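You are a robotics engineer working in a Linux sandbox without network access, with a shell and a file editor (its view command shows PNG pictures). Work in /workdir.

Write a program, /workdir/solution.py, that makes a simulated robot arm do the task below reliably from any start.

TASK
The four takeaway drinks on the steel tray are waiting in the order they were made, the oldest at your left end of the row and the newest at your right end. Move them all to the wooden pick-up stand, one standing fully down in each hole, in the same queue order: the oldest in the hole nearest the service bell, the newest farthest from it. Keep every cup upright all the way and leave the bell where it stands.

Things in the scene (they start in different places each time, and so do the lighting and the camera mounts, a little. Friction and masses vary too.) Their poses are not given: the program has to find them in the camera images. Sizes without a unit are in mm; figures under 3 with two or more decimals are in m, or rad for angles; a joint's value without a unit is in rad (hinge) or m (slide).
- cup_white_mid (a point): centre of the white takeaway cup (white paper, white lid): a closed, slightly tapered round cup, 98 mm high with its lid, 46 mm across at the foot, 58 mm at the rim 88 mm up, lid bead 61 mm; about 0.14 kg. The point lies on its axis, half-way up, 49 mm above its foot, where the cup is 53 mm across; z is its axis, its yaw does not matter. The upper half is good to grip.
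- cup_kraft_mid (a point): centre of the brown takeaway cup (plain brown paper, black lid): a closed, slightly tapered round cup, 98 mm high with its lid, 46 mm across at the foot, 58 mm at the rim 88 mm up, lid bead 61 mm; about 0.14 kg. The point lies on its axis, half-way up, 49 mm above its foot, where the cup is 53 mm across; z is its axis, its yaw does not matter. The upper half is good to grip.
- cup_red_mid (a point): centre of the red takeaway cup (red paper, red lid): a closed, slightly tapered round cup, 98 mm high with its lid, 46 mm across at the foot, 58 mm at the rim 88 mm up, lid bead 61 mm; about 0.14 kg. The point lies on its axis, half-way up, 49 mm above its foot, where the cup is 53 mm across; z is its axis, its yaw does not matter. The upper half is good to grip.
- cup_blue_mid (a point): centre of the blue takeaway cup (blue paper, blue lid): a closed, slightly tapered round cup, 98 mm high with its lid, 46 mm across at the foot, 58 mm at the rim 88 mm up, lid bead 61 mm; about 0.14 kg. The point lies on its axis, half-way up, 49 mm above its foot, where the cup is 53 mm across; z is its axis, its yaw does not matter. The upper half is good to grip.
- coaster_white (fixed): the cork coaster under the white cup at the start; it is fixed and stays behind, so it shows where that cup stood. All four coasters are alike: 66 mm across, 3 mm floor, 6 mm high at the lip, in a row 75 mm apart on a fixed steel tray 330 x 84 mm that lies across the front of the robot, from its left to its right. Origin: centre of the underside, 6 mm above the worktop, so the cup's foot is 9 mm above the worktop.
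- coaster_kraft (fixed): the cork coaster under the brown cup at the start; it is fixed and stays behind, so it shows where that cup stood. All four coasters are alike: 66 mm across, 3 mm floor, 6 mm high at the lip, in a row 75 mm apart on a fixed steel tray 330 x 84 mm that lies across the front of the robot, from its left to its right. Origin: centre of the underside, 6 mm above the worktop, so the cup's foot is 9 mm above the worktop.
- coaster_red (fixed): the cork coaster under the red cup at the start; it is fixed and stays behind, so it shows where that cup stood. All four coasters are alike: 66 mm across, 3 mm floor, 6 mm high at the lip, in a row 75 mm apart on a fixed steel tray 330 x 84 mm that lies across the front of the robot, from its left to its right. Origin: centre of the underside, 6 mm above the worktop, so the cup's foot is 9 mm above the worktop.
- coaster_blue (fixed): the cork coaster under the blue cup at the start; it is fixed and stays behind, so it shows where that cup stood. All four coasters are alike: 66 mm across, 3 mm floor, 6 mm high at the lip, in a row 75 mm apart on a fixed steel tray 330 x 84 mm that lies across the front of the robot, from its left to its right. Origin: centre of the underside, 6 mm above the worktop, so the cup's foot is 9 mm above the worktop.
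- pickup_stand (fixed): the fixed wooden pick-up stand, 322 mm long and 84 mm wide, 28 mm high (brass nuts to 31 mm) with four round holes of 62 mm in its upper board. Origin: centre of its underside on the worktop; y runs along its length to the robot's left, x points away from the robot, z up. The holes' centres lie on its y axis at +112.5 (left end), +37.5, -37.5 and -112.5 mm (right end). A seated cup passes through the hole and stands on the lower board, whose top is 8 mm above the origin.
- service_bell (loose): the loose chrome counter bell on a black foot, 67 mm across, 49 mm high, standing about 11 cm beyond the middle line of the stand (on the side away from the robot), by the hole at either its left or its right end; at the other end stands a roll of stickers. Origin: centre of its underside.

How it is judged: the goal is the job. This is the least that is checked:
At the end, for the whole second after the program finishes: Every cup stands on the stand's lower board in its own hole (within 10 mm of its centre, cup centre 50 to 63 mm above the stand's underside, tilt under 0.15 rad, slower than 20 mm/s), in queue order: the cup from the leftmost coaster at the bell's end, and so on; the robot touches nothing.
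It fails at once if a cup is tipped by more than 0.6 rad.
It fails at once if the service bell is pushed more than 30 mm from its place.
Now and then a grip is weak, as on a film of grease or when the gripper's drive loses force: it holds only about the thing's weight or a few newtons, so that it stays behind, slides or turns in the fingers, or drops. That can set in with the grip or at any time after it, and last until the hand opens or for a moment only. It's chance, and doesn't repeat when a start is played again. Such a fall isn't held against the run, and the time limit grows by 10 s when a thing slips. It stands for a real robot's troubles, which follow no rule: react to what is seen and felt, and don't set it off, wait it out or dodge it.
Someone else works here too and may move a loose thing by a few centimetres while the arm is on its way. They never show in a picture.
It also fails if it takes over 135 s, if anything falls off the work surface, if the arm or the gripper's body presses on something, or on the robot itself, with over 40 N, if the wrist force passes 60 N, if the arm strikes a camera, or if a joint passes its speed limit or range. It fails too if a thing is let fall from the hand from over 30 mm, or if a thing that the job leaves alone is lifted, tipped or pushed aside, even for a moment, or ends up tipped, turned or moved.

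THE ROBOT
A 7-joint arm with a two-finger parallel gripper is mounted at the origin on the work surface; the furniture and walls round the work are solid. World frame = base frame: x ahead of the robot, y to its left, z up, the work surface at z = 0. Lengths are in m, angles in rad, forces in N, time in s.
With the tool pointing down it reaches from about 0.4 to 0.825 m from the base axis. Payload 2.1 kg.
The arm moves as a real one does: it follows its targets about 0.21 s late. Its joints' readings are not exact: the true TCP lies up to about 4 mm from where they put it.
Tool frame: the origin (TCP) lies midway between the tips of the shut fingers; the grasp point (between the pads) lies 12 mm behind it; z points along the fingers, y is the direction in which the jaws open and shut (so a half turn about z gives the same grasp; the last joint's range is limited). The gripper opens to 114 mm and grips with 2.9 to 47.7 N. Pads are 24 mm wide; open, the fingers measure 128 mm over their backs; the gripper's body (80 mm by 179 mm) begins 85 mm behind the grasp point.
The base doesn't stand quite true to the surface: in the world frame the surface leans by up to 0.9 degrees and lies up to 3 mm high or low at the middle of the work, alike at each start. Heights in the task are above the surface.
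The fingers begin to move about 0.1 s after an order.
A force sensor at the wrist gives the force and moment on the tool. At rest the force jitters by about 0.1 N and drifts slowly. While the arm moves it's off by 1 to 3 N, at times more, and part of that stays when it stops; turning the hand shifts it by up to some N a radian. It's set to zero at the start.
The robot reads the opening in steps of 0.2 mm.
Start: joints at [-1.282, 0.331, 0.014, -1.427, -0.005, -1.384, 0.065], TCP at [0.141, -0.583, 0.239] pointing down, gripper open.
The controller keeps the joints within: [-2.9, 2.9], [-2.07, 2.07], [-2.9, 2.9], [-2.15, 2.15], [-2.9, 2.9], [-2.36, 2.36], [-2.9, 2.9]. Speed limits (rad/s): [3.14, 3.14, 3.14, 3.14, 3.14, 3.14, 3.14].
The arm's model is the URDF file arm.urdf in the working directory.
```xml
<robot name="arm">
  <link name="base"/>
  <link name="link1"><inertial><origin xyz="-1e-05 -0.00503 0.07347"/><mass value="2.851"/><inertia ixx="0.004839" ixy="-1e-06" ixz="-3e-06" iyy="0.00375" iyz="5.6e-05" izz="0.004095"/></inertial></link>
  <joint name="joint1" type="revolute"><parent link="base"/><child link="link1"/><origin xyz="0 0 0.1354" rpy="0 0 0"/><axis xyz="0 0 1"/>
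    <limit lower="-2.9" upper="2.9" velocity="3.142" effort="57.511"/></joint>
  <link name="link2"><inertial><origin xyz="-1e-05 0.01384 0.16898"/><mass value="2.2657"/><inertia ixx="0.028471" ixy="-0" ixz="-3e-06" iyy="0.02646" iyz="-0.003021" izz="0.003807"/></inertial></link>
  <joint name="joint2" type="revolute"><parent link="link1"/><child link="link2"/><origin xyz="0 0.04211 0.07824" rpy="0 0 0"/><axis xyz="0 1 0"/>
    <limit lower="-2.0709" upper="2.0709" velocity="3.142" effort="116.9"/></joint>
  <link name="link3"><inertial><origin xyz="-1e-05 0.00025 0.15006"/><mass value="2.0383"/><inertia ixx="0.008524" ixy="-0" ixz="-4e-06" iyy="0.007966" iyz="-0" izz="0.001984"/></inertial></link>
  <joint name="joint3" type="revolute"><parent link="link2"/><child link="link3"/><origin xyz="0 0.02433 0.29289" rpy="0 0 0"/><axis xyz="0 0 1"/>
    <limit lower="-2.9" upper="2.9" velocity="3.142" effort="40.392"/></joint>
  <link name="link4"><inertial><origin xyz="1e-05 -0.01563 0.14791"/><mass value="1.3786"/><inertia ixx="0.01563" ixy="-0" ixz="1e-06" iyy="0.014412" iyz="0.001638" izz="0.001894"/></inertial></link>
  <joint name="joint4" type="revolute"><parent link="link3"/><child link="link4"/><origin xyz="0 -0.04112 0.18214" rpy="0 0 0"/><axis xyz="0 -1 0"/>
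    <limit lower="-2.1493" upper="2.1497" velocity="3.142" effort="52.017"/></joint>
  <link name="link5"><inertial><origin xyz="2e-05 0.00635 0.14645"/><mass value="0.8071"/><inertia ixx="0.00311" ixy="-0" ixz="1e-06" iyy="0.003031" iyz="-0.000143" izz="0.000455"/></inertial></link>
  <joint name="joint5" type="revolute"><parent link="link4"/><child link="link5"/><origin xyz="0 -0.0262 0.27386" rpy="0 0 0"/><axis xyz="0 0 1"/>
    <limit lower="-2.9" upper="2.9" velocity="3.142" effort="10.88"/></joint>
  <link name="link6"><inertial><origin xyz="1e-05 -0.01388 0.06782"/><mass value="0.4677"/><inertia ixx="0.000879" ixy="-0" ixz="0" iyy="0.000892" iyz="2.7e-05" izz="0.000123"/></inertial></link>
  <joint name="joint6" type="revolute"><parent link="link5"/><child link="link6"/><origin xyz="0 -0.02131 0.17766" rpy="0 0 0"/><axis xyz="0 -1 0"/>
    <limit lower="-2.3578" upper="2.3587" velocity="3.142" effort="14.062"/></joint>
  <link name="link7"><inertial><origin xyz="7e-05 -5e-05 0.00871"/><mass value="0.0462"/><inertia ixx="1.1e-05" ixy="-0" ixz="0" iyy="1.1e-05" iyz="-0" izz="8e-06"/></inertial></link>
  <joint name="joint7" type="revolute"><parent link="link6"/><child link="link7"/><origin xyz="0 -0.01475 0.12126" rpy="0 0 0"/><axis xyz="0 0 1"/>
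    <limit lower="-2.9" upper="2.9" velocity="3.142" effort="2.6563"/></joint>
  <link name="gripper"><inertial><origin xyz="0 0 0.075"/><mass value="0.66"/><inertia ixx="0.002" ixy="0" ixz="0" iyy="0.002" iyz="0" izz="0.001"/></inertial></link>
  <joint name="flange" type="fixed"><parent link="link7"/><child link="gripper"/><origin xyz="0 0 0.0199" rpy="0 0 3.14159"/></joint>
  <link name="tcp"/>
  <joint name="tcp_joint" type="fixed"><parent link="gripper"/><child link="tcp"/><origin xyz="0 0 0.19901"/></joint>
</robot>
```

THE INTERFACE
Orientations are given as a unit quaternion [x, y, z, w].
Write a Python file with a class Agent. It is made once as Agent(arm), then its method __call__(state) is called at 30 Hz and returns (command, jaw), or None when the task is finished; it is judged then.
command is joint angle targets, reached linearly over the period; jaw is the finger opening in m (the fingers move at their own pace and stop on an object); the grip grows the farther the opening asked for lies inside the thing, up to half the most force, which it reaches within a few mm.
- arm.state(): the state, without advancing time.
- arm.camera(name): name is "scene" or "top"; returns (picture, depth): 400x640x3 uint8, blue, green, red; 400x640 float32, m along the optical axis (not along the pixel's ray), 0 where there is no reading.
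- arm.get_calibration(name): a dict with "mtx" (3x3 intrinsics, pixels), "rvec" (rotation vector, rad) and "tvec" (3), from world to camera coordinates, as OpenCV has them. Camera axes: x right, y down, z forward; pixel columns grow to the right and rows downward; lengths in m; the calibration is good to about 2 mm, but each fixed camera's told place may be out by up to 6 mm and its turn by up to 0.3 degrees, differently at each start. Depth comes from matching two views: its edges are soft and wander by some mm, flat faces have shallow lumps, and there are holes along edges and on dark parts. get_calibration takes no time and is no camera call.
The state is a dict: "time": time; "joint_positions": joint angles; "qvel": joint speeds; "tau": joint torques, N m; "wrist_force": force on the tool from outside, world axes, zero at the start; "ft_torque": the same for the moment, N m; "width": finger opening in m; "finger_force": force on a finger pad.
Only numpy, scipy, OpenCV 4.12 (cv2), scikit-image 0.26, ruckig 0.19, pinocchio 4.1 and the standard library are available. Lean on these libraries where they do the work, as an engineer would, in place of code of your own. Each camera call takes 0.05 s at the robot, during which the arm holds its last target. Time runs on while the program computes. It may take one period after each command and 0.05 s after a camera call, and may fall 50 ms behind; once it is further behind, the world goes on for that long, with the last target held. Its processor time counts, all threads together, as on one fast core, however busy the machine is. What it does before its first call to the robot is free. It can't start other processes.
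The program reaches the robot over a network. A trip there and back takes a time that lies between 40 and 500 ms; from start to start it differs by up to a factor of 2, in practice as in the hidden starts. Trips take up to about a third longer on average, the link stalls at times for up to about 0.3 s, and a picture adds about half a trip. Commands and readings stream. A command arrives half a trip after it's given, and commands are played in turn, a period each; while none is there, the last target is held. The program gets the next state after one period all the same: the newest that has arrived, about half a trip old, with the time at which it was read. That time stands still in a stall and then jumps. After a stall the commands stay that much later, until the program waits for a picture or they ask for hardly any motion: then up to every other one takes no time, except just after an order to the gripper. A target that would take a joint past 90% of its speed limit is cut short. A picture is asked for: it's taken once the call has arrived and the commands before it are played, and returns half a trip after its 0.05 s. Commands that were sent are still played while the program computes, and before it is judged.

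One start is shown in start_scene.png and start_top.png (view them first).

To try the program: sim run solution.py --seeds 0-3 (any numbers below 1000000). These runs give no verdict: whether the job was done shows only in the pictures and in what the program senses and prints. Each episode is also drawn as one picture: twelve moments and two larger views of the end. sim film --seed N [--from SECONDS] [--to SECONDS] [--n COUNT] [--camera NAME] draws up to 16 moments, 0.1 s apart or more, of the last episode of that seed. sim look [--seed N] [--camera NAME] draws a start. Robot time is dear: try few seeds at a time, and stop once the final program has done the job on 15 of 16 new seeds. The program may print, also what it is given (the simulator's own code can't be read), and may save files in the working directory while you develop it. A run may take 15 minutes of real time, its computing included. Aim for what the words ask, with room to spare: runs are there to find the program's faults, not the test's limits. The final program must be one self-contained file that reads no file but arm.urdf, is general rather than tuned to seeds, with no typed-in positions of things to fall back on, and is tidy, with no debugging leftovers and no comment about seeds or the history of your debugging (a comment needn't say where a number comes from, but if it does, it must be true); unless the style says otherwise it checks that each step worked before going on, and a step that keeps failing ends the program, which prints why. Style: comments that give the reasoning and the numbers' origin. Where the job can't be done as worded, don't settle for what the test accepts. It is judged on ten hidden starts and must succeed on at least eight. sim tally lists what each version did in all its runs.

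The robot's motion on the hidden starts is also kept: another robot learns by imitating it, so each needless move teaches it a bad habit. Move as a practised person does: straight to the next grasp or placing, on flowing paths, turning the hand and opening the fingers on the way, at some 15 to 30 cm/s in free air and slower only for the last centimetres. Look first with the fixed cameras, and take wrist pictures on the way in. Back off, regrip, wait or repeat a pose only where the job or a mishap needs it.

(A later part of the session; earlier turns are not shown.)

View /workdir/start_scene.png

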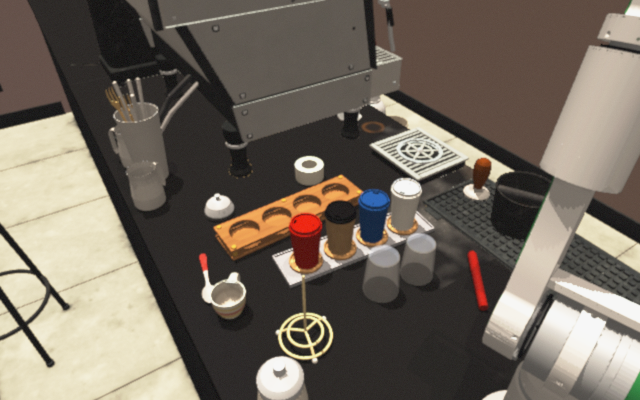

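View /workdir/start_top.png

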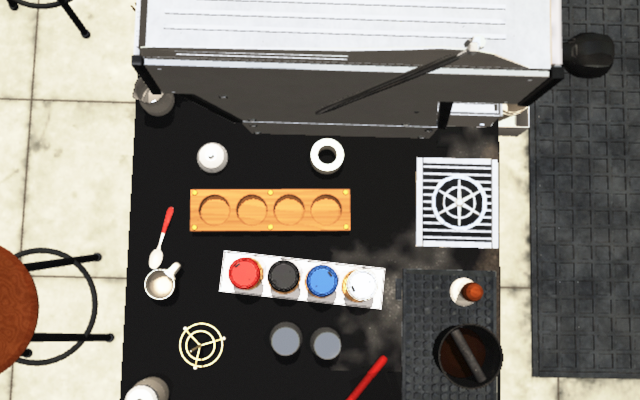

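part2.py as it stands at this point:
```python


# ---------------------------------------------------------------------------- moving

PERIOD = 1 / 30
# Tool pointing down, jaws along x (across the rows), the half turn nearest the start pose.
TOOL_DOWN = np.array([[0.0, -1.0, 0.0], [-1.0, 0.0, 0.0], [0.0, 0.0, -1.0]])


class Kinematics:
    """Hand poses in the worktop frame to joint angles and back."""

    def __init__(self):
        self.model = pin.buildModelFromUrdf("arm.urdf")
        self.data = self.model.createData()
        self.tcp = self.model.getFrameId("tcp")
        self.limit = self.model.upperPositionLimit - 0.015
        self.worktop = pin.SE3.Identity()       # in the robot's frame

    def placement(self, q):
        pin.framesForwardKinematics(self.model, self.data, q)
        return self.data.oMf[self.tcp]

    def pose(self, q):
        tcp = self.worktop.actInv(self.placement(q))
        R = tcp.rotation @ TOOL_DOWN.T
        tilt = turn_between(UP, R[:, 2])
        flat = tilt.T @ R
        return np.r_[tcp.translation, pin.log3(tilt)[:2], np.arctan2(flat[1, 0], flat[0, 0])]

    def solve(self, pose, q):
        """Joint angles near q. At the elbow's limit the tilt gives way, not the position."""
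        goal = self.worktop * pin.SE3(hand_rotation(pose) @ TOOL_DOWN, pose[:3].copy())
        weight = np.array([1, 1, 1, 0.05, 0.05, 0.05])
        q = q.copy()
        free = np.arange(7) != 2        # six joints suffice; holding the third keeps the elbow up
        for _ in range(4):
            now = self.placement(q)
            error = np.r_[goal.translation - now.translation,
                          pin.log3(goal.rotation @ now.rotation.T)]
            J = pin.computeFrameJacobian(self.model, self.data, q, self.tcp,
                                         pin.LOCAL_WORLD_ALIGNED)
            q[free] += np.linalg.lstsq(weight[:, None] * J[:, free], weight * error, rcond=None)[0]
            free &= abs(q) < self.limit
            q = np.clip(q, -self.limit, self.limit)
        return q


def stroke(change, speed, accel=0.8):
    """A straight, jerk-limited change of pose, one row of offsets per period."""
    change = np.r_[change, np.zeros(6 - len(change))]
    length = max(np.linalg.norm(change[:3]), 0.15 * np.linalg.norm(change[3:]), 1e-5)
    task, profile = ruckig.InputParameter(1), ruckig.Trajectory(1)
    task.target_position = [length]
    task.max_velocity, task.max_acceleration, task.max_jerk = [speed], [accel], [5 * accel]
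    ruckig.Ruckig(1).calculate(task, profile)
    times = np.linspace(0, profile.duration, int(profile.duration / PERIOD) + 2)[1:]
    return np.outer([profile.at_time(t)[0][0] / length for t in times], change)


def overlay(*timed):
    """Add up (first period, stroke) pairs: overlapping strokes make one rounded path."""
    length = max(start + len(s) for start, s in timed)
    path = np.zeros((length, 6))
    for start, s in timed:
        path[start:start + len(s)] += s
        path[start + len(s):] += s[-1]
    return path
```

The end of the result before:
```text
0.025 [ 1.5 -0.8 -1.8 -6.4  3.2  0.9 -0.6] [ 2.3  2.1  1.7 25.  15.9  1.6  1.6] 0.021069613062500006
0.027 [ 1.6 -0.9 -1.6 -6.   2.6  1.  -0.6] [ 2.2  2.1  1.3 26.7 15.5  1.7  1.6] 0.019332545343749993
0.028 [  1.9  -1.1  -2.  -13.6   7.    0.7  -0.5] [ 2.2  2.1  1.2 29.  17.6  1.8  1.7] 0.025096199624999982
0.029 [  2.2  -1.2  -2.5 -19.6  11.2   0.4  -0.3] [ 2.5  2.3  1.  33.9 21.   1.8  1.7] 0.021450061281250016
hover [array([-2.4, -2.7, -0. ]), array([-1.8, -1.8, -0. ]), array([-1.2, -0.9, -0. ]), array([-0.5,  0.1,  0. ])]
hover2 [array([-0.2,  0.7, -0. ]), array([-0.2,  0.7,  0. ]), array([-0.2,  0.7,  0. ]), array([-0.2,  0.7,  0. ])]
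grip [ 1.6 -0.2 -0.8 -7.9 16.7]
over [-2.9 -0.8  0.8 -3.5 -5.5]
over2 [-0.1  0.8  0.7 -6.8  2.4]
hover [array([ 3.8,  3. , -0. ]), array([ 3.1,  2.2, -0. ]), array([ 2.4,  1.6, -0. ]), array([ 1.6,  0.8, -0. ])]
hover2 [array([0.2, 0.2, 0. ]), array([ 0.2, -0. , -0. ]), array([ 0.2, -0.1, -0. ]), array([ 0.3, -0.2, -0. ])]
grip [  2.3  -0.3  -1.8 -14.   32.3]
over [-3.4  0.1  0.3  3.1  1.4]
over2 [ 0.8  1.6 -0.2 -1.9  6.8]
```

```bash
cd /workdir; python - <<'E'
s=open('part2.py').read()
a=s.index('def stroke');b=s.index('def overlay')
s=s[:a]+'''def stroke(change, speed, route=None):
    """A jerk-limited change of hand pose, one row of offsets per period.

    It is straight, or follows `route`, a line of (x, y) offsets that ends at the change.
    """
    change = np.r_[change, np.zeros(6 - len(change))]
    length = max(np.linalg.norm(change[:3]), 0.2 * np.linalg.norm(change[3:]), 1e-5)
    if route is not None:
        run = np.r_[0, np.linalg.norm(np.diff(route, axis=0), axis=1).cumsum()]
        length = max(length, run[-1])
    task, profile = ruckig.InputParameter(1), ruckig.Trajectory(1)
    task.target_position = [length]
    task.max_velocity, task.max_acceleration, task.max_jerk = [speed], [ACCELERATION], [JERK]
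    ruckig.Ruckig(1).calculate(task, profile)
    times = np.linspace(0, profile.duration, int(profile.duration / PERIOD) + 2)[1:]
    done = np.array([profile.at_time(t)[0][0] / length for t in times])
    path = np.outer(done, change)
    if route is not None:
        path[:, :2] = np.transpose([np.interp(done * run[-1], run, r) for r in route.T])
    return path


def periods_until(path, distance):
    """How many periods of a vertical stroke pass before it has gone this far."""
    return int(np.searchsorted(abs(path[:, 2]), distance))


'''+s[b:]+'''

def route_between(start, goal, cups):
    """The shortest gentle curve that takes a cup past the others, and whether it is clear."""
    t = np.linspace(0, 1, 60)[:, None]
    # Cubic Bezier curves whose two inner control points lie on a grid between the ends.
    shares = np.stack(np.meshgrid(*[np.linspace(0, 1, 4)] * 4), axis=-1).reshape(-1, 2, 1, 2)
    shares = shares[(shares[:, 0] <= shares[:, 1] + 0.34).all(axis=(1, 2))]      # no loops
    routes = (goal - start) * (3 * t * (1 - t) ** 2 * shares[:, 0]
                               + 3 * t ** 2 * (1 - t) * shares[:, 1] + t ** 3)
    gaps = cdist(start + routes.reshape(-1, 2), [cup[:2] for cup in cups])
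    gaps = gaps.reshape(len(routes), -1).min(axis=1) - 2 * BEAD_R
    wanted = min(0.008, gaps.max() - 0.001)
    lengths = np.linalg.norm(np.diff(routes, axis=1), axis=2).sum(axis=1)
    best = np.where(gaps >= wanted, lengths, np.inf).argmin()
    return routes[best], gaps[best] > 0.002
'''
s=s.replace('''PERIOD = 1 / 30
''','''PERIOD = 1 / 30
ACCELERATION, JERK = 0.8, 5.0           # gentle enough for a drink
FREE_SPEED, CARRY_SPEED, LIFT_SPEED = 0.28, 0.25, 0.2
NEAR_SPEED, INSERT_SPEED, FEEL_SPEED = 0.13, 0.045, 0.01
''')
open('part2.py','w').write(s)
E
cat > part3.py <<'E'


# ---------------------------------------------------------------------------- the job

OPEN, SHUT = 0.088, 0.045       # 13 mm free on each side of the lid; far inside it for full grip
GRIP_HEIGHT = 0.043             # fingertips above the foot: the grasp point is in the upper half
TRAVEL_Z = 0.148                # the lowest a cup can hang from the fingertips still clears the stand
LOOK_ABOVE_LID = 0.016          # fingertips at the last look before a grasp
LOOK_ABOVE_STAND = 0.045        # the cup's foot at the last look before it goes in
TRIES = 4                       # for each cup


class Agent:
    """Runs `job`, a generator that yields once for every command."""

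    def __init__(self, arm):
        self.arm = arm
        self.kinematics = Kinematics()
        self.top, self.scene = Camera(arm, "top"), Camera(arm, "scene")
        self.jaw = OPEN
        self.steps = self.job()

    def __call__(self, state):
        self.state = state
        try:
            next(self.steps)
        except StopIteration:
            return None
        except Failure as failure:
            print(f"Stopped: {failure}.")
            return None
        return self.q, self.jaw

    def job(self):
        self.survey()
        tries = [0] * len(self.cups)
        while True:
            waiting = [i for i in range(len(self.cups)) if not self.is_seated(i)]
            if not waiting:
                yield from self.withdraw()
                self.look()
                for i in range(len(self.cups)):
                    self.locate(i, reach=0.012)
                if all(self.is_seated(i) for i in range(len(self.cups))):
                    print("All four cups stand in their holes.")
                    return
                continue
            i = waiting[0]
            tries[i] += 1
            if tries[i] > TRIES:
                raise Failure(f"cup {i + 1} is not in its hole after {TRIES} tries")
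            trouble = (yield from self.pick(i)) or (yield from self.carry(i)) \
                or (yield from self.place(i))
            if trouble:
                print(f"Cup {i + 1} at {self.state['time']:.1f} s: {trouble}.")
                yield from self.recover(i)

    # ------------------------------------------------------------------ looking

    def survey(self):
        """Find everything with both cameras, while the arm is still out of the way."""
        top, scene = self.top, self.scene
        top.snap()
        scene.snap()
        R, t = plane_frame((top.level() + scene.level()) / 2)
        stand_from_top = fit_stand(top, find_stand(top))
        self.stand = fit_stand(scene, stand_from_top)
        # The cameras' errors are independent, so the truth is likeliest between their views.
        self.kinematics.worktop = pin.SE3(R, t + np.r_[(stand_from_top - self.stand)[:2] / 2, 0])
        turn = yaw_matrix(stand_from_top[2] - self.stand[2])
        top.move_frame(turn, np.r_[stand_from_top[:2], 0] - turn @ np.r_[self.stand[:2], 0])

        self.cups = find_row(top, self.stand)       # oldest first
        order = HOLE_Y if bell_is_left(top, self.stand) else HOLE_Y[::-1]
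        self.holes = [from_stand(self.stand, [0.0, y, STAND_FLOOR]) for y in order]
        P = top.points(step=2)
        P = P[(P[:, 2] > 0.04) & (np.hypot(*(P[:, :2] - self.stand[:2]).T) < 0.4)]
        # Depth smears about a centimetre beyond each lid.
        self.clutter = P[cdist(P[:, :2], [c[:2] for c in self.cups]).min(axis=1) > BEAD_R + 0.012]
        self.q = np.array(self.state["joint_positions"])
        self.hand = self.kinematics.pose(self.q)

    def look(self):
        """Take a scene picture; returns where the hand was in it."""
        self.scene.snap()
        self.state = self.arm.state()
        # The picture is older than this reading: 0.09 s, as measured on the moving fingers.
        return self.kinematics.pose(self.state["joint_positions"] - 0.09 * self.state["qvel"])

    def others(self, i):
        return self.cups[:i] + self.cups[i + 1:]

    def locate(self, i, reach):
        """Update cup i from the last picture, searching wider if it is not where expected."""
        cup = self.cups[i]
        for trials in (cups_around(cup, reach, [cup[2]]),
                       cups_around(cup, 0.11, [0.004, STAND_TOP])):
            found = fit_cup(self.scene, trials, self.others(i))
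            if found is not None and cup_tilt(found) < 0.6:
                self.cups[i] = found
                return
        raise Failure(f"cup {i + 1} is not to be seen standing; it may have fallen over")

    def is_seated(self, i):
        # Only inside the hole can a cup stand this low this near the hole's centre.
        cup, hole = self.cups[i], self.holes[i]
        return (np.hypot(*(cup_point(cup, CUP_HEIGHT / 2) - hole)[:2]) < 0.013
                and cup[2] < (STAND_FLOOR + STAND_TOP) / 2 and cup_tilt(cup) < 0.2)

    def grasp_for(self, i):
        """The hand pose round cup i, jaws across the rows unless something is in the way."""
        cup = self.cups[i]
        # The flat fingers touch the cup at its widest, the rim.
        tcp = np.r_[cup_point(cup, RIM_Z)[:2], cup[2] + GRIP_HEIGHT]
        ring = BEAD_R * np.array([yaw_matrix(a)[:, 0] for a in np.linspace(0, 2 * np.pi, 24)])
        P = np.vstack([self.clutter] + [cup_point(c, CUP_HEIGHT) + ring for c in self.others(i)]) - tcp
        # The fingers and the body as boxes: centre along the jaws, half sizes, lower end.
        parts = ((OPEN / 2 + 0.005, [0.005, PAD_HALF], -0.005), (0.0, [0.09, 0.04], 0.09))
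        options = []
        for turn in sorted(np.linspace(-1.5, 1.5, 21), key=abs):
            yaw = self.stand[2] + turn
            local = P @ yaw_matrix(yaw)
            room = min((abs(abs(local[local[:, 2] > low, :2]) - [x, 0]) - half).max(axis=1)
                       .min(initial=1.0) for x, half, low in parts)
            options.append((room, yaw))
            if room > 0.005:
                break
        room, yaw = max(options)
        if room < 0:
            raise Failure(f"there is no room for the fingers round cup {i + 1}")
        return np.r_[tcp, 0.0, 0.0, yaw]

    def find_in_hand(self, i, hand):
        """The held cup's pose. A weak grip lets it slide down or swing about the jaws' axis."""
        self.scene.cover(near_finger(self.scene, hand, self.state["width"]))
        rim = self.held_foot + RIM_Z * UP
        trials = []
        for swing in (0.0, -0.12, 0.12, -0.24, 0.24, -0.36, 0.36, -0.48, 0.48):
            axis = hand_rotation(hand) @ [0.0, np.sin(swing), np.cos(swing)]
            shifts = np.stack(np.meshgrid([0.0], [-0.005, 0.0, 0.005],
                                          np.arange(0.005, -0.06, -0.005)), axis=-1).reshape(-1, 3)
            feet = from_hand(hand, rim + shifts) - RIM_Z * axis
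            trials.append(np.c_[feet, np.tile(axis[:2] / axis[2], (len(feet), 1))])
        return fit_cup(self.scene, np.vstack(trials), self.others(i))

    # ------------------------------------------------------------------ feeling

    def has_cup(self):
        return abs(self.state["width"] - 2 * RIM_R) < 0.006

    def felt_pose(self):
        return self.kinematics.pose(self.state["joint_positions"])

    def pushed_up(self, force):
        """A test for the hand being pushed up by this much more than it is now."""
        before = self.state["wrist_force"][2]
        return lambda: self.state["wrist_force"][2] - before > force

    # ------------------------------------------------------------------ moving

    def command(self, hand):
        self.hand = hand
        self.q = self.kinematics.solve(hand, self.q)

    def play(self, path, stop=lambda: False, brake=0):
        """Follow a path of offsets. Returns True if `stop` cut it short, within `brake` periods."""
        start = self.hand
        for k, offset in enumerate(path):
            self.command(start + offset)
            yield
            if stop():
                for at in k + np.linspace(1, 0, brake + 2)[1:-1].cumsum():
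                    self.command(start + [np.interp(at, range(len(path)), p) for p in path.T])
                    yield
                return True
        return False

    def wait_for(self, condition, seconds):
        for _ in range(round(seconds / PERIOD)):
            if condition():
                return True
            yield
        return condition()

    def lid_height(self):
        return max(cup[2] for cup in self.cups) + CUP_HEIGHT

    def hop(self, goal, height, speed, route=None):
        """Up, across and down again in one arch; sideways only once above the lids.

        It ends with a short straight descent, so a picture taken then shows x and y at rest.
        """
        change = goal - self.hand
        if np.hypot(*change[:2]) < 0.03:
            height = goal[2]
        rise = stroke([0, 0, max(height - self.hand[2], 0)], LIFT_SPEED)
        change[2] = min(height - self.hand[2], 0)
        across = stroke(change, speed, route)
        sink = stroke([0, 0, goal[2] - height], NEAR_SPEED)
        # A stroke covers under 2 mm in its first or last 4 periods.
        sets_off = max(periods_until(rise, self.lid_height() + 0.005 - self.hand[2]) - 3, 0)
        return overlay((0, rise), (sets_off, across), (max(sets_off + len(across) - 8, 0), sink))

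    def descent(self, goal, free_fall, slow=0.0):
        """Down to the goal: lined up within the first `free_fall`, gently for the last `slow`."""
        change = goal - self.hand
        slow = min(slow, max(-change[2], 0))
        line_up = stroke(change * [1, 1, 0, 1, 1, 1], NEAR_SPEED)
        down = stroke([0, 0, change[2] + slow], NEAR_SPEED)
        if slow:
            down = overlay((0, down), (max(len(down) - 6, 0), stroke([0, 0, -slow], INSERT_SPEED)))
        return overlay((0, line_up), (max(len(line_up) - 4 - periods_until(down, free_fall), 0), down))

    def withdraw(self):
        """Straight up until the fingers are clear of the lids."""
        rise = max(self.lid_height() + 0.03 - self.hand[2], 0)
        yield from self.play(stroke([0, 0, rise], LIFT_SPEED))

    def let_go(self):
        self.jaw = OPEN
        if not (yield from self.wait_for(lambda: self.state["width"] > 2 * BEAD_R + 0.004, 2.0)):
            raise Failure("the gripper does not open")

    # ------------------------------------------------------------------ the steps
    # Each returns None if it worked, else what went wrong.

    def pick(self, i):
        above = self.grasp_for(i)
        above[2] = self.lid_height() + LOOK_ABOVE_LID
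        yield from self.play(self.hop(above, max(TRAVEL_Z, above[2]), FREE_SPEED))

        # A last look: the cup may have been moved, and the fingers show the hand's true place.
        hand, width = self.look(), self.state["width"]
        error = fit_fingers(self.scene, hand, width) if abs(hand[5]) < 0.4 else None
        if error is not None:
            self.kinematics.worktop = self.kinematics.worktop * pin.SE3(np.eye(3), -error)
            hand[:3] += error
            self.hand[:3] += error
        self.scene.cover(near_finger(self.scene, hand, width))
        self.locate(i, reach=0.048)

        grasp = self.grasp_for(i)
        if (yield from self.play(self.descent(grasp, LOOK_ABOVE_LID / 2), self.pushed_up(8.0))):
            return "the fingers touched something on the way down"
        self.jaw = SHUT
        # A sound grip gives 24 N a pad.
        yield from self.wait_for(lambda: self.state["finger_force"] > 15
                                 or self.state["width"] < SHUT + 0.002, 1.5)
        if not self.has_cup():
            return "the fingers missed it"
        if self.state["finger_force"] < 15:
            return "the grip is weak"
        self.held_foot = np.array([0.0, 0.0, self.cups[i][2] - self.felt_pose()[2]])

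    def carry(self, i):
        goal = np.r_[self.holes[i][:2], STAND_TOP + LOOK_ABOVE_STAND + GRIP_HEIGHT,
                     0.0, 0.0, self.stand[2]]
        route, clear = route_between(self.hand[:2], goal[:2], self.others(i))
        height = TRAVEL_Z if clear else self.lid_height() + 0.015 + GRIP_HEIGHT
        path = self.hop(goal, height, CARRY_SPEED, route)
        if (yield from self.play(path, lambda: not self.has_cup(), brake=6)):
            if self.felt_pose()[2] > self.lid_height() + 0.02:
                self.cups[i] = np.r_[self.felt_pose()[:2], STAND_FLOOR, 0.0, 0.0]
            return "it slipped out of the fingers"

    def place(self, i):
        hole, expected = self.holes[i], self.held_foot
        self.cups[i] = np.r_[hole, 0.0, 0.0]
        hand = self.look()
        cup = self.find_in_hand(i, hand)
        if cup is None:
            if not (yield from self.wait_for(lambda: not self.has_cup(), 0.5)):
                raise Failure(f"cup {i + 1} is in the hand but cannot be made out")
            return "it slipped out of the fingers"
        foot = (cup[:3] - hand[:3]) @ hand_rotation(hand)
        axis = cup_axis(cup) @ hand_rotation(hand)
        if abs(foot[2] - expected[2]) < 0.005:      # it has not slid: the joints know best
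            foot[2] = expected[2]
        goal = self.hand.copy()
        swing = np.arctan2(axis[1], axis[2])
        if abs(swing) > 0.08:       # a smaller lean rights itself when the cup is let go
            goal[3:5] = swing * yaw_matrix(goal[5])[:2, 0]
        goal[:3] = hole - hand_rotation(goal) @ foot - 0.0015 * UP      # a touch past the floor

        # The force reading is off by up to 3 N in motion, but steady at a creep.
        blocked, touches = self.pushed_up(6.0), self.pushed_up(3.0)
        path = self.descent(goal, cup[2] - STAND_TOP - 0.015, slow=STAND_TOP - STAND_FLOOR + 0.004)
        if not (yield from self.play(path, blocked)):
            yield from self.wait_for(lambda: touches() or self.felt_pose()[2] < goal[2] + 0.001, 1.0)
            if not touches():
                yield from self.play(stroke([0, 0, -0.01], FEEL_SPEED), touches)
        touched, short = touches(), self.felt_pose()[2] - goal[2]
        if touched and short > 0.012:
            # On the board, not in the hole: lift it off, look again and go in anew.
            self.retries_left -= 1
            if self.retries_left < 0:
                raise Failure(f"cup {i + 1} does not go into its hole")
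            print(f"Cup {i + 1} met the stand {short * 1000:.0f} mm too high; lining it up again.")
            yield from self.play(stroke([0, 0, goal[2] + 0.045 - self.hand[2]], LIFT_SPEED))
            return (yield from self.place(i))
        yield from self.let_go()
        if not touched:
            return "it was not felt to stand"

    def recover(self, i):
        """Free the hand and find the cup again."""
        yield from self.let_go()
        yield from self.withdraw()
        self.look()
        self.locate(i, reach=0.03)
E
sed -i 's/        self.jaw = OPEN\n        self.steps/X/' part3.py
python - <<'E'
s=open('/workdir/part3.py').read()
s=s.replace('def place(self, i):','def place(self, i, tries=TRIES):').replace('''            self.retries_left -= 1
            if self.retries_left < 0:''','''            if tries == 1:''').replace('self.place(i))\n        yield from self.let_go','self.place(i, tries - 1))\n        yield from self.let_go')
open('/workdir/part3.py','w').write(s)
E
cat part1.py part2.py part3.py > solution.py
cat > dbg.py <<'E'

import pickle,os
_A=Agent
class Agent(_A):
    def __init__(s,arm):
        super().__init__(arm);s.log=[];s.pics=[];s.ph='';np.set_printoptions(precision=1,suppress=True,linewidth=200)
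    def __call__(s,st):
        r=super().__call__(st)
        if r is None:
            s.top.snap();n='data/r_%d_%d.pkl'%(s.stand[0]*1e4,s.stand[1]*1e4);print(n,'end',[(cup_point(c,.049)-h)*1e3 for c,h in zip(s.cups,s.holes)])
            pickle.dump((s.log,s.pics,s.scene.K,s.scene.R,s.scene.t,s.stand,s.top.image),open(n,'wb'))
        else: s.log.append(dict(st,hand=s.hand.copy(),meas=s.felt_pose(),jaw=s.jaw,ph=s.ph,q=s.q.copy()))
        return r
    def look(s):
        h=super().look();s.pics.append((s.ph,s.scene.image,s.scene.depth,h.copy(),s.state,[c.copy() for c in s.cups]));return h
    def pick(s,i):
        s.ph='pick%d'%i;c=s.cups[i].copy();w=s.kinematics.worktop.translation.copy()
        r=yield from super().pick(i)
        print('%.1f pick'%s.state['time'],i,c[:2]*1e3,'moved',(s.cups[i]-c)*1e3,'hand',(w-s.kinematics.worktop.translation)[:2]*1e3,'w %.1f'%(s.state['width']*1e3),'yaw %.2f'%(s.hand[5]-s.stand[2]));return r
    def carry(s,i):
        s.ph='carry%d'%i;return (yield from super().carry(i))
    def find_in_hand(s,i,h):
        c=super().find_in_hand(i,h);s.ih=None if c is None else (c-np.r_[from_hand(h,s.held_foot),0,0])*1e3;return c
    def place(s,i,*a):
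        s.ph='place%d'%i;n=len(s.log);r=yield from super().place(i,*a)
        print('%.1f   place'%s.state['time'],i,'inhand',s.ih,'Fmax',np.max([abs(l['wrist_force']) for l in s.log[n:]],0),'z %.1f'%(s.hand[2]*1e3));return r
E
cat solution.py dbg.py > run.py; sim run run.py --seeds 0-3
```

```text
seed 0: ran (35.27 s, 0.05 s of it while the program computed)
  peaks (forces smoothed over 0.04 s; joint_speed as a share of its limit): {'wrist_N': 9.75, 'joint_speed': 0.26}
  printed:
    5.3 pick 0 [438.   57.1] moved [  2.8  -3.7  -1.5 -27.7  13.3] hand [0.7 1.4] w 58.5 yaw 0.00
    9.2   place 0 inhand [  3.8  -0.5  -0.9 -41.4  -5.2] Fmax [1.9 1.1 6.7] z 50.0
    12.6 pick 1 [432.  -17.9] moved [  2.2  -2.9  -1.3 -23.2   9.8] hand [ 0.4 -2.2] w 58.5 yaw 0.00
    16.1   place 1 inhand [ 1.1 -0.6 -2.3 -7.2  0.2] Fmax [2.3 1.  9.9] z 50.0
    19.5 pick 2 [426.  -92.9] moved [-1.7  0.6 -4.8 12.4 -8.6] hand [-0.3 -4. ] w 58.5 yaw 0.00
    23.6   place 2 inhand [ 0.9  0.   5.6 -2.3  4.1] Fmax [1.2 1.  6.7] z 44.5
    27.6 pick 3 [ 420.  -167.9] moved [-0.   0.3 -1.6  2.1 11.9] hand [-1.3  1.6] w 58.0 yaw 0.00
    32.7   place 3 inhand [ 1.6  0.7  2.5 -6.1  6.6] Fmax [2.8 1.  9.9] z 46.3
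    All four cups stand in their holes.
    data/r_5564_-54.pkl end [array([-1.5, -0. , 49.6]), array([ 1.7,  0.1, 47.3]), array([ 1.3,  0.2, 49.2]), array([-0.8,  0.3, 47. ])]
seed 1: ran (33.51 s)
  peaks (forces smoothed over 0.04 s; joint_speed as a share of its limit): {'wrist_N': 7.62, 'joint_speed': 0.27}
  printed:
    5.2 pick 0 [421.8 102.7] moved [  3.4  -2.   -1.4 -15.4  11.5] hand [0.  6.2] w 58.2 yaw 0.00
    9.2   place 0 inhand [-1.7 -0.7  1.4  4.6  6.3] Fmax [3.1 1.1 7.8] z 46.8
    12.6 pick 1 [430.8  27.7] moved [  3.   -6.7  -1.7 -53.1  42.3] hand [-0.1 -1.5] w 58.2 yaw 0.00
    16.6   place 1 inhand [-0.5 -1.5  0.9 -2.7 15.7] Fmax [2.3 1.  6.5] z 46.8
    19.9 pick 2 [433.8 -50.3] moved [ 2.2 -0.9 -1.8  1.3  6.9] hand [0.2 2. ] w 58.0 yaw 0.00
    24.0   place 2 inhand [-1.3  0.9  0.9 -0.   2.4] Fmax [2.9 0.9 7.6] z 46.5
    27.3 pick 3 [ 442.8 -122.3] moved [  1.6  -2.2  -0.1 -17.5  18.6] hand [ 0.2 -1.6] w 58.5 yaw 0.00
    31.1   place 3 inhand [-1.4 -0.3  0.5 -0.2 11.4] Fmax [1.3 0.6 3.3] z 49.8
    All four cups stand in their holes.
    data/r_5702_162.pkl end [array([ 3.2,  1.2, 49.8]), array([ 3.6,  0.7, 48.9]), array([ 1.6,  0.3, 47.5]), array([ 1.7,  1.4, 44.6])]
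seed 2: ran (36.43 s)
  peaks (forces smoothed over 0.04 s; joint_speed as a share of its limit): {'wrist_N': 10.07, 'joint_speed': 0.28}
  printed:
    5.3 pick 0 [435.  61.] moved [  1.1   1.7  -0.5 -43.6  21.3] hand [1.8 5.5] w 58.2 yaw 0.00
    10.1   place 0 inhand [ 2.3 -1.9  1.1 -3.6 21.4] Fmax [ 3.1  1.2 10.3] z 46.9
    13.7 pick 1 [426.  -8.] moved [  4.5  -1.9  -1.6 -12.9   5.3] hand [ 0.7 -0.7] w 58.5 yaw 0.00
    17.9   place 1 inhand [0.3 0.1 2.  2.  3. ] Fmax [2.6 1.3 8.1] z 46.5
    21.2 pick 2 [423. -86.] moved [  0.8  -0.4  -0.9 -28.   26.9] hand [0.8 1.4] w 58.2 yaw 0.00
    25.4   place 2 inhand [ -1.2   0.5   1.2 -14.2   5. ] Fmax [3.2 1.2 8.7] z 47.5
    29.1 pick 3 [ 414. -161.] moved [  2.2   0.6  -0.4 -10.6  30. ] hand [-1.8 -2.9] w 58.5 yaw 0.00
    33.9   place 3 inhand [-2.1 -0.2 -1.9  5.2  4.3] Fmax [2.5 0.9 7. ] z 48.5
    All four cups stand in their holes.
    data/r_5684_-554.pkl end [array([ 1.2,  0.2, 48.1]), array([ 2. , -0.6, 47.7]), array([ 1.1,  0.2, 47.7]), array([ 4.3,  1. , 47.6])]
seed 3: ran (36.73 s, 0.06 s of it while the program computed)
  peaks (forces smoothed over 0.04 s; joint_speed as a share of its limit): {'wrist_N': 8.69, 'joint_speed': 0.28}
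  printed:
    5.1 pick 0 [420.2  61.2] moved [ 0.7 -1.3 -2.6  1.  -3.4] hand [2.2 2.6] w 58.0 yaw 0.00
    10.2   place 0 inhand [ 1.   0.8  3.4 -3.6 10.4] Fmax [2.9 1.2 7.4] z 43.8
    13.9 pick 1 [420.2 -13.8] moved [  4.2  -4.9  -1.9 -34.5  37.1] hand [-0.1 -1.6] w 58.5 yaw 0.00
    18.5   place 1 inhand [  0.1   0.3   2.8 -17.6 -21.6] Fmax [1.7 1.  7.4] z 45.5
    21.8 pick 2 [423.2 -91.8] moved [ 0.2 -1.1 -1.3 -2.   5.8] hand [0.2 0. ] w 58.2 yaw 0.00
    26.0   place 2 inhand [-1.2  1.9  1.5  3.5  1.9] Fmax [2.5 1.2 8.5] z 47.1
    29.5 pick 3 [ 420.2 -166.8] moved [ 5.1 -2.4 -2.9 -4.7  9.1] hand [-1.4 -4.5] w 58.5 yaw 0.00
    34.2   place 3 inhand [-1.5  0.9  2.3  7.2  8.5] Fmax [2.3 1.2 7.1] z 46.8
    All four cups stand in their holes.
    data/r_5776_-733.pkl end [array([ 1. , -1.5, 45.8]), array([ 2.9, -1.6, 46.3]), array([ 2.7, -0.9, 49.5]), array([ 3.2,  0.2, 47. ])]
seed 0 drawn, picture: /workdir/pics/film_13_0.png
seed 1 drawn, picture: /workdir/pics/film_13_1.png
seed 2 drawn, picture: /workdir/pics/film_13_2.png
seed 3 drawn, picture: /workdir/pics/film_13_3.png
4 run
```

View /workdir/pics/film_13_0.png

```bash
cd /workdir; cat > pl.py <<'E'
import pickle,sys,numpy as np,cv2
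log=pickle.load(open(sys.argv[1],'rb'))[0];t0,t1=map(float,sys.argv[2:4])
log=[l for l in log if t0<=l['time']<=t1];T=np.array([l['time'] for l in log])
I=np.full((1000,1800,3),255,'u1')
def row(k,ys,lo,hi,name):
    cv2.putText(I,f'{name} [{lo},{hi}]',(5,k*200+15),0,.5,(0,0,0));cv2.line(I,(0,k*200),(1800,k*200),(0,0,0))
    for y,c in zip(ys,[(255,0,0),(0,150,0),(0,0,255),(0,0,0)]):
        cv2.polylines(I,[np.c_[(T-t0)/(t1-t0)*1800,k*200+200-np.clip((np.array(y)-lo)/(hi-lo),0,1)*200].astype('i4')],False,c)
for t in np.arange(np.ceil(t0),t1): x=int((t-t0)/(t1-t0)*1800);cv2.line(I,(x,0),(x,1000),(220,220,220));cv2.putText(I,'%d'%t,(x,995),0,.5,(0,0,0))
M=np.array([l['meas'] for l in log]);H=np.array([l['hand'] for l in log])
row(0,[M[:,2],H[:,2]],.03,.2,'z');row(1,[M[:,0]-.5,M[:,1]],-.2,.2,'x,y')
row(2,[np.r_[0,0,0,np.linalg.norm(M[3:,:3]-M[:-3,:3],axis=1)/np.maximum(T[3:]-T[:-3],.01)]],0,.35,'speed')
row(3,np.array([l['wrist_force'] for l in log]).T,-5,15,'F');row(4,[[l['width']*1e3 for l in log],[l['finger_force'] for l in log],[l['jaw']*1e3 for l in log]],0,100,'w')
cv2.imwrite('pics/p.png',I)
E
python pl.py data/r_5564_-54.pkl 0 36
```

View /workdir/pics/p.png

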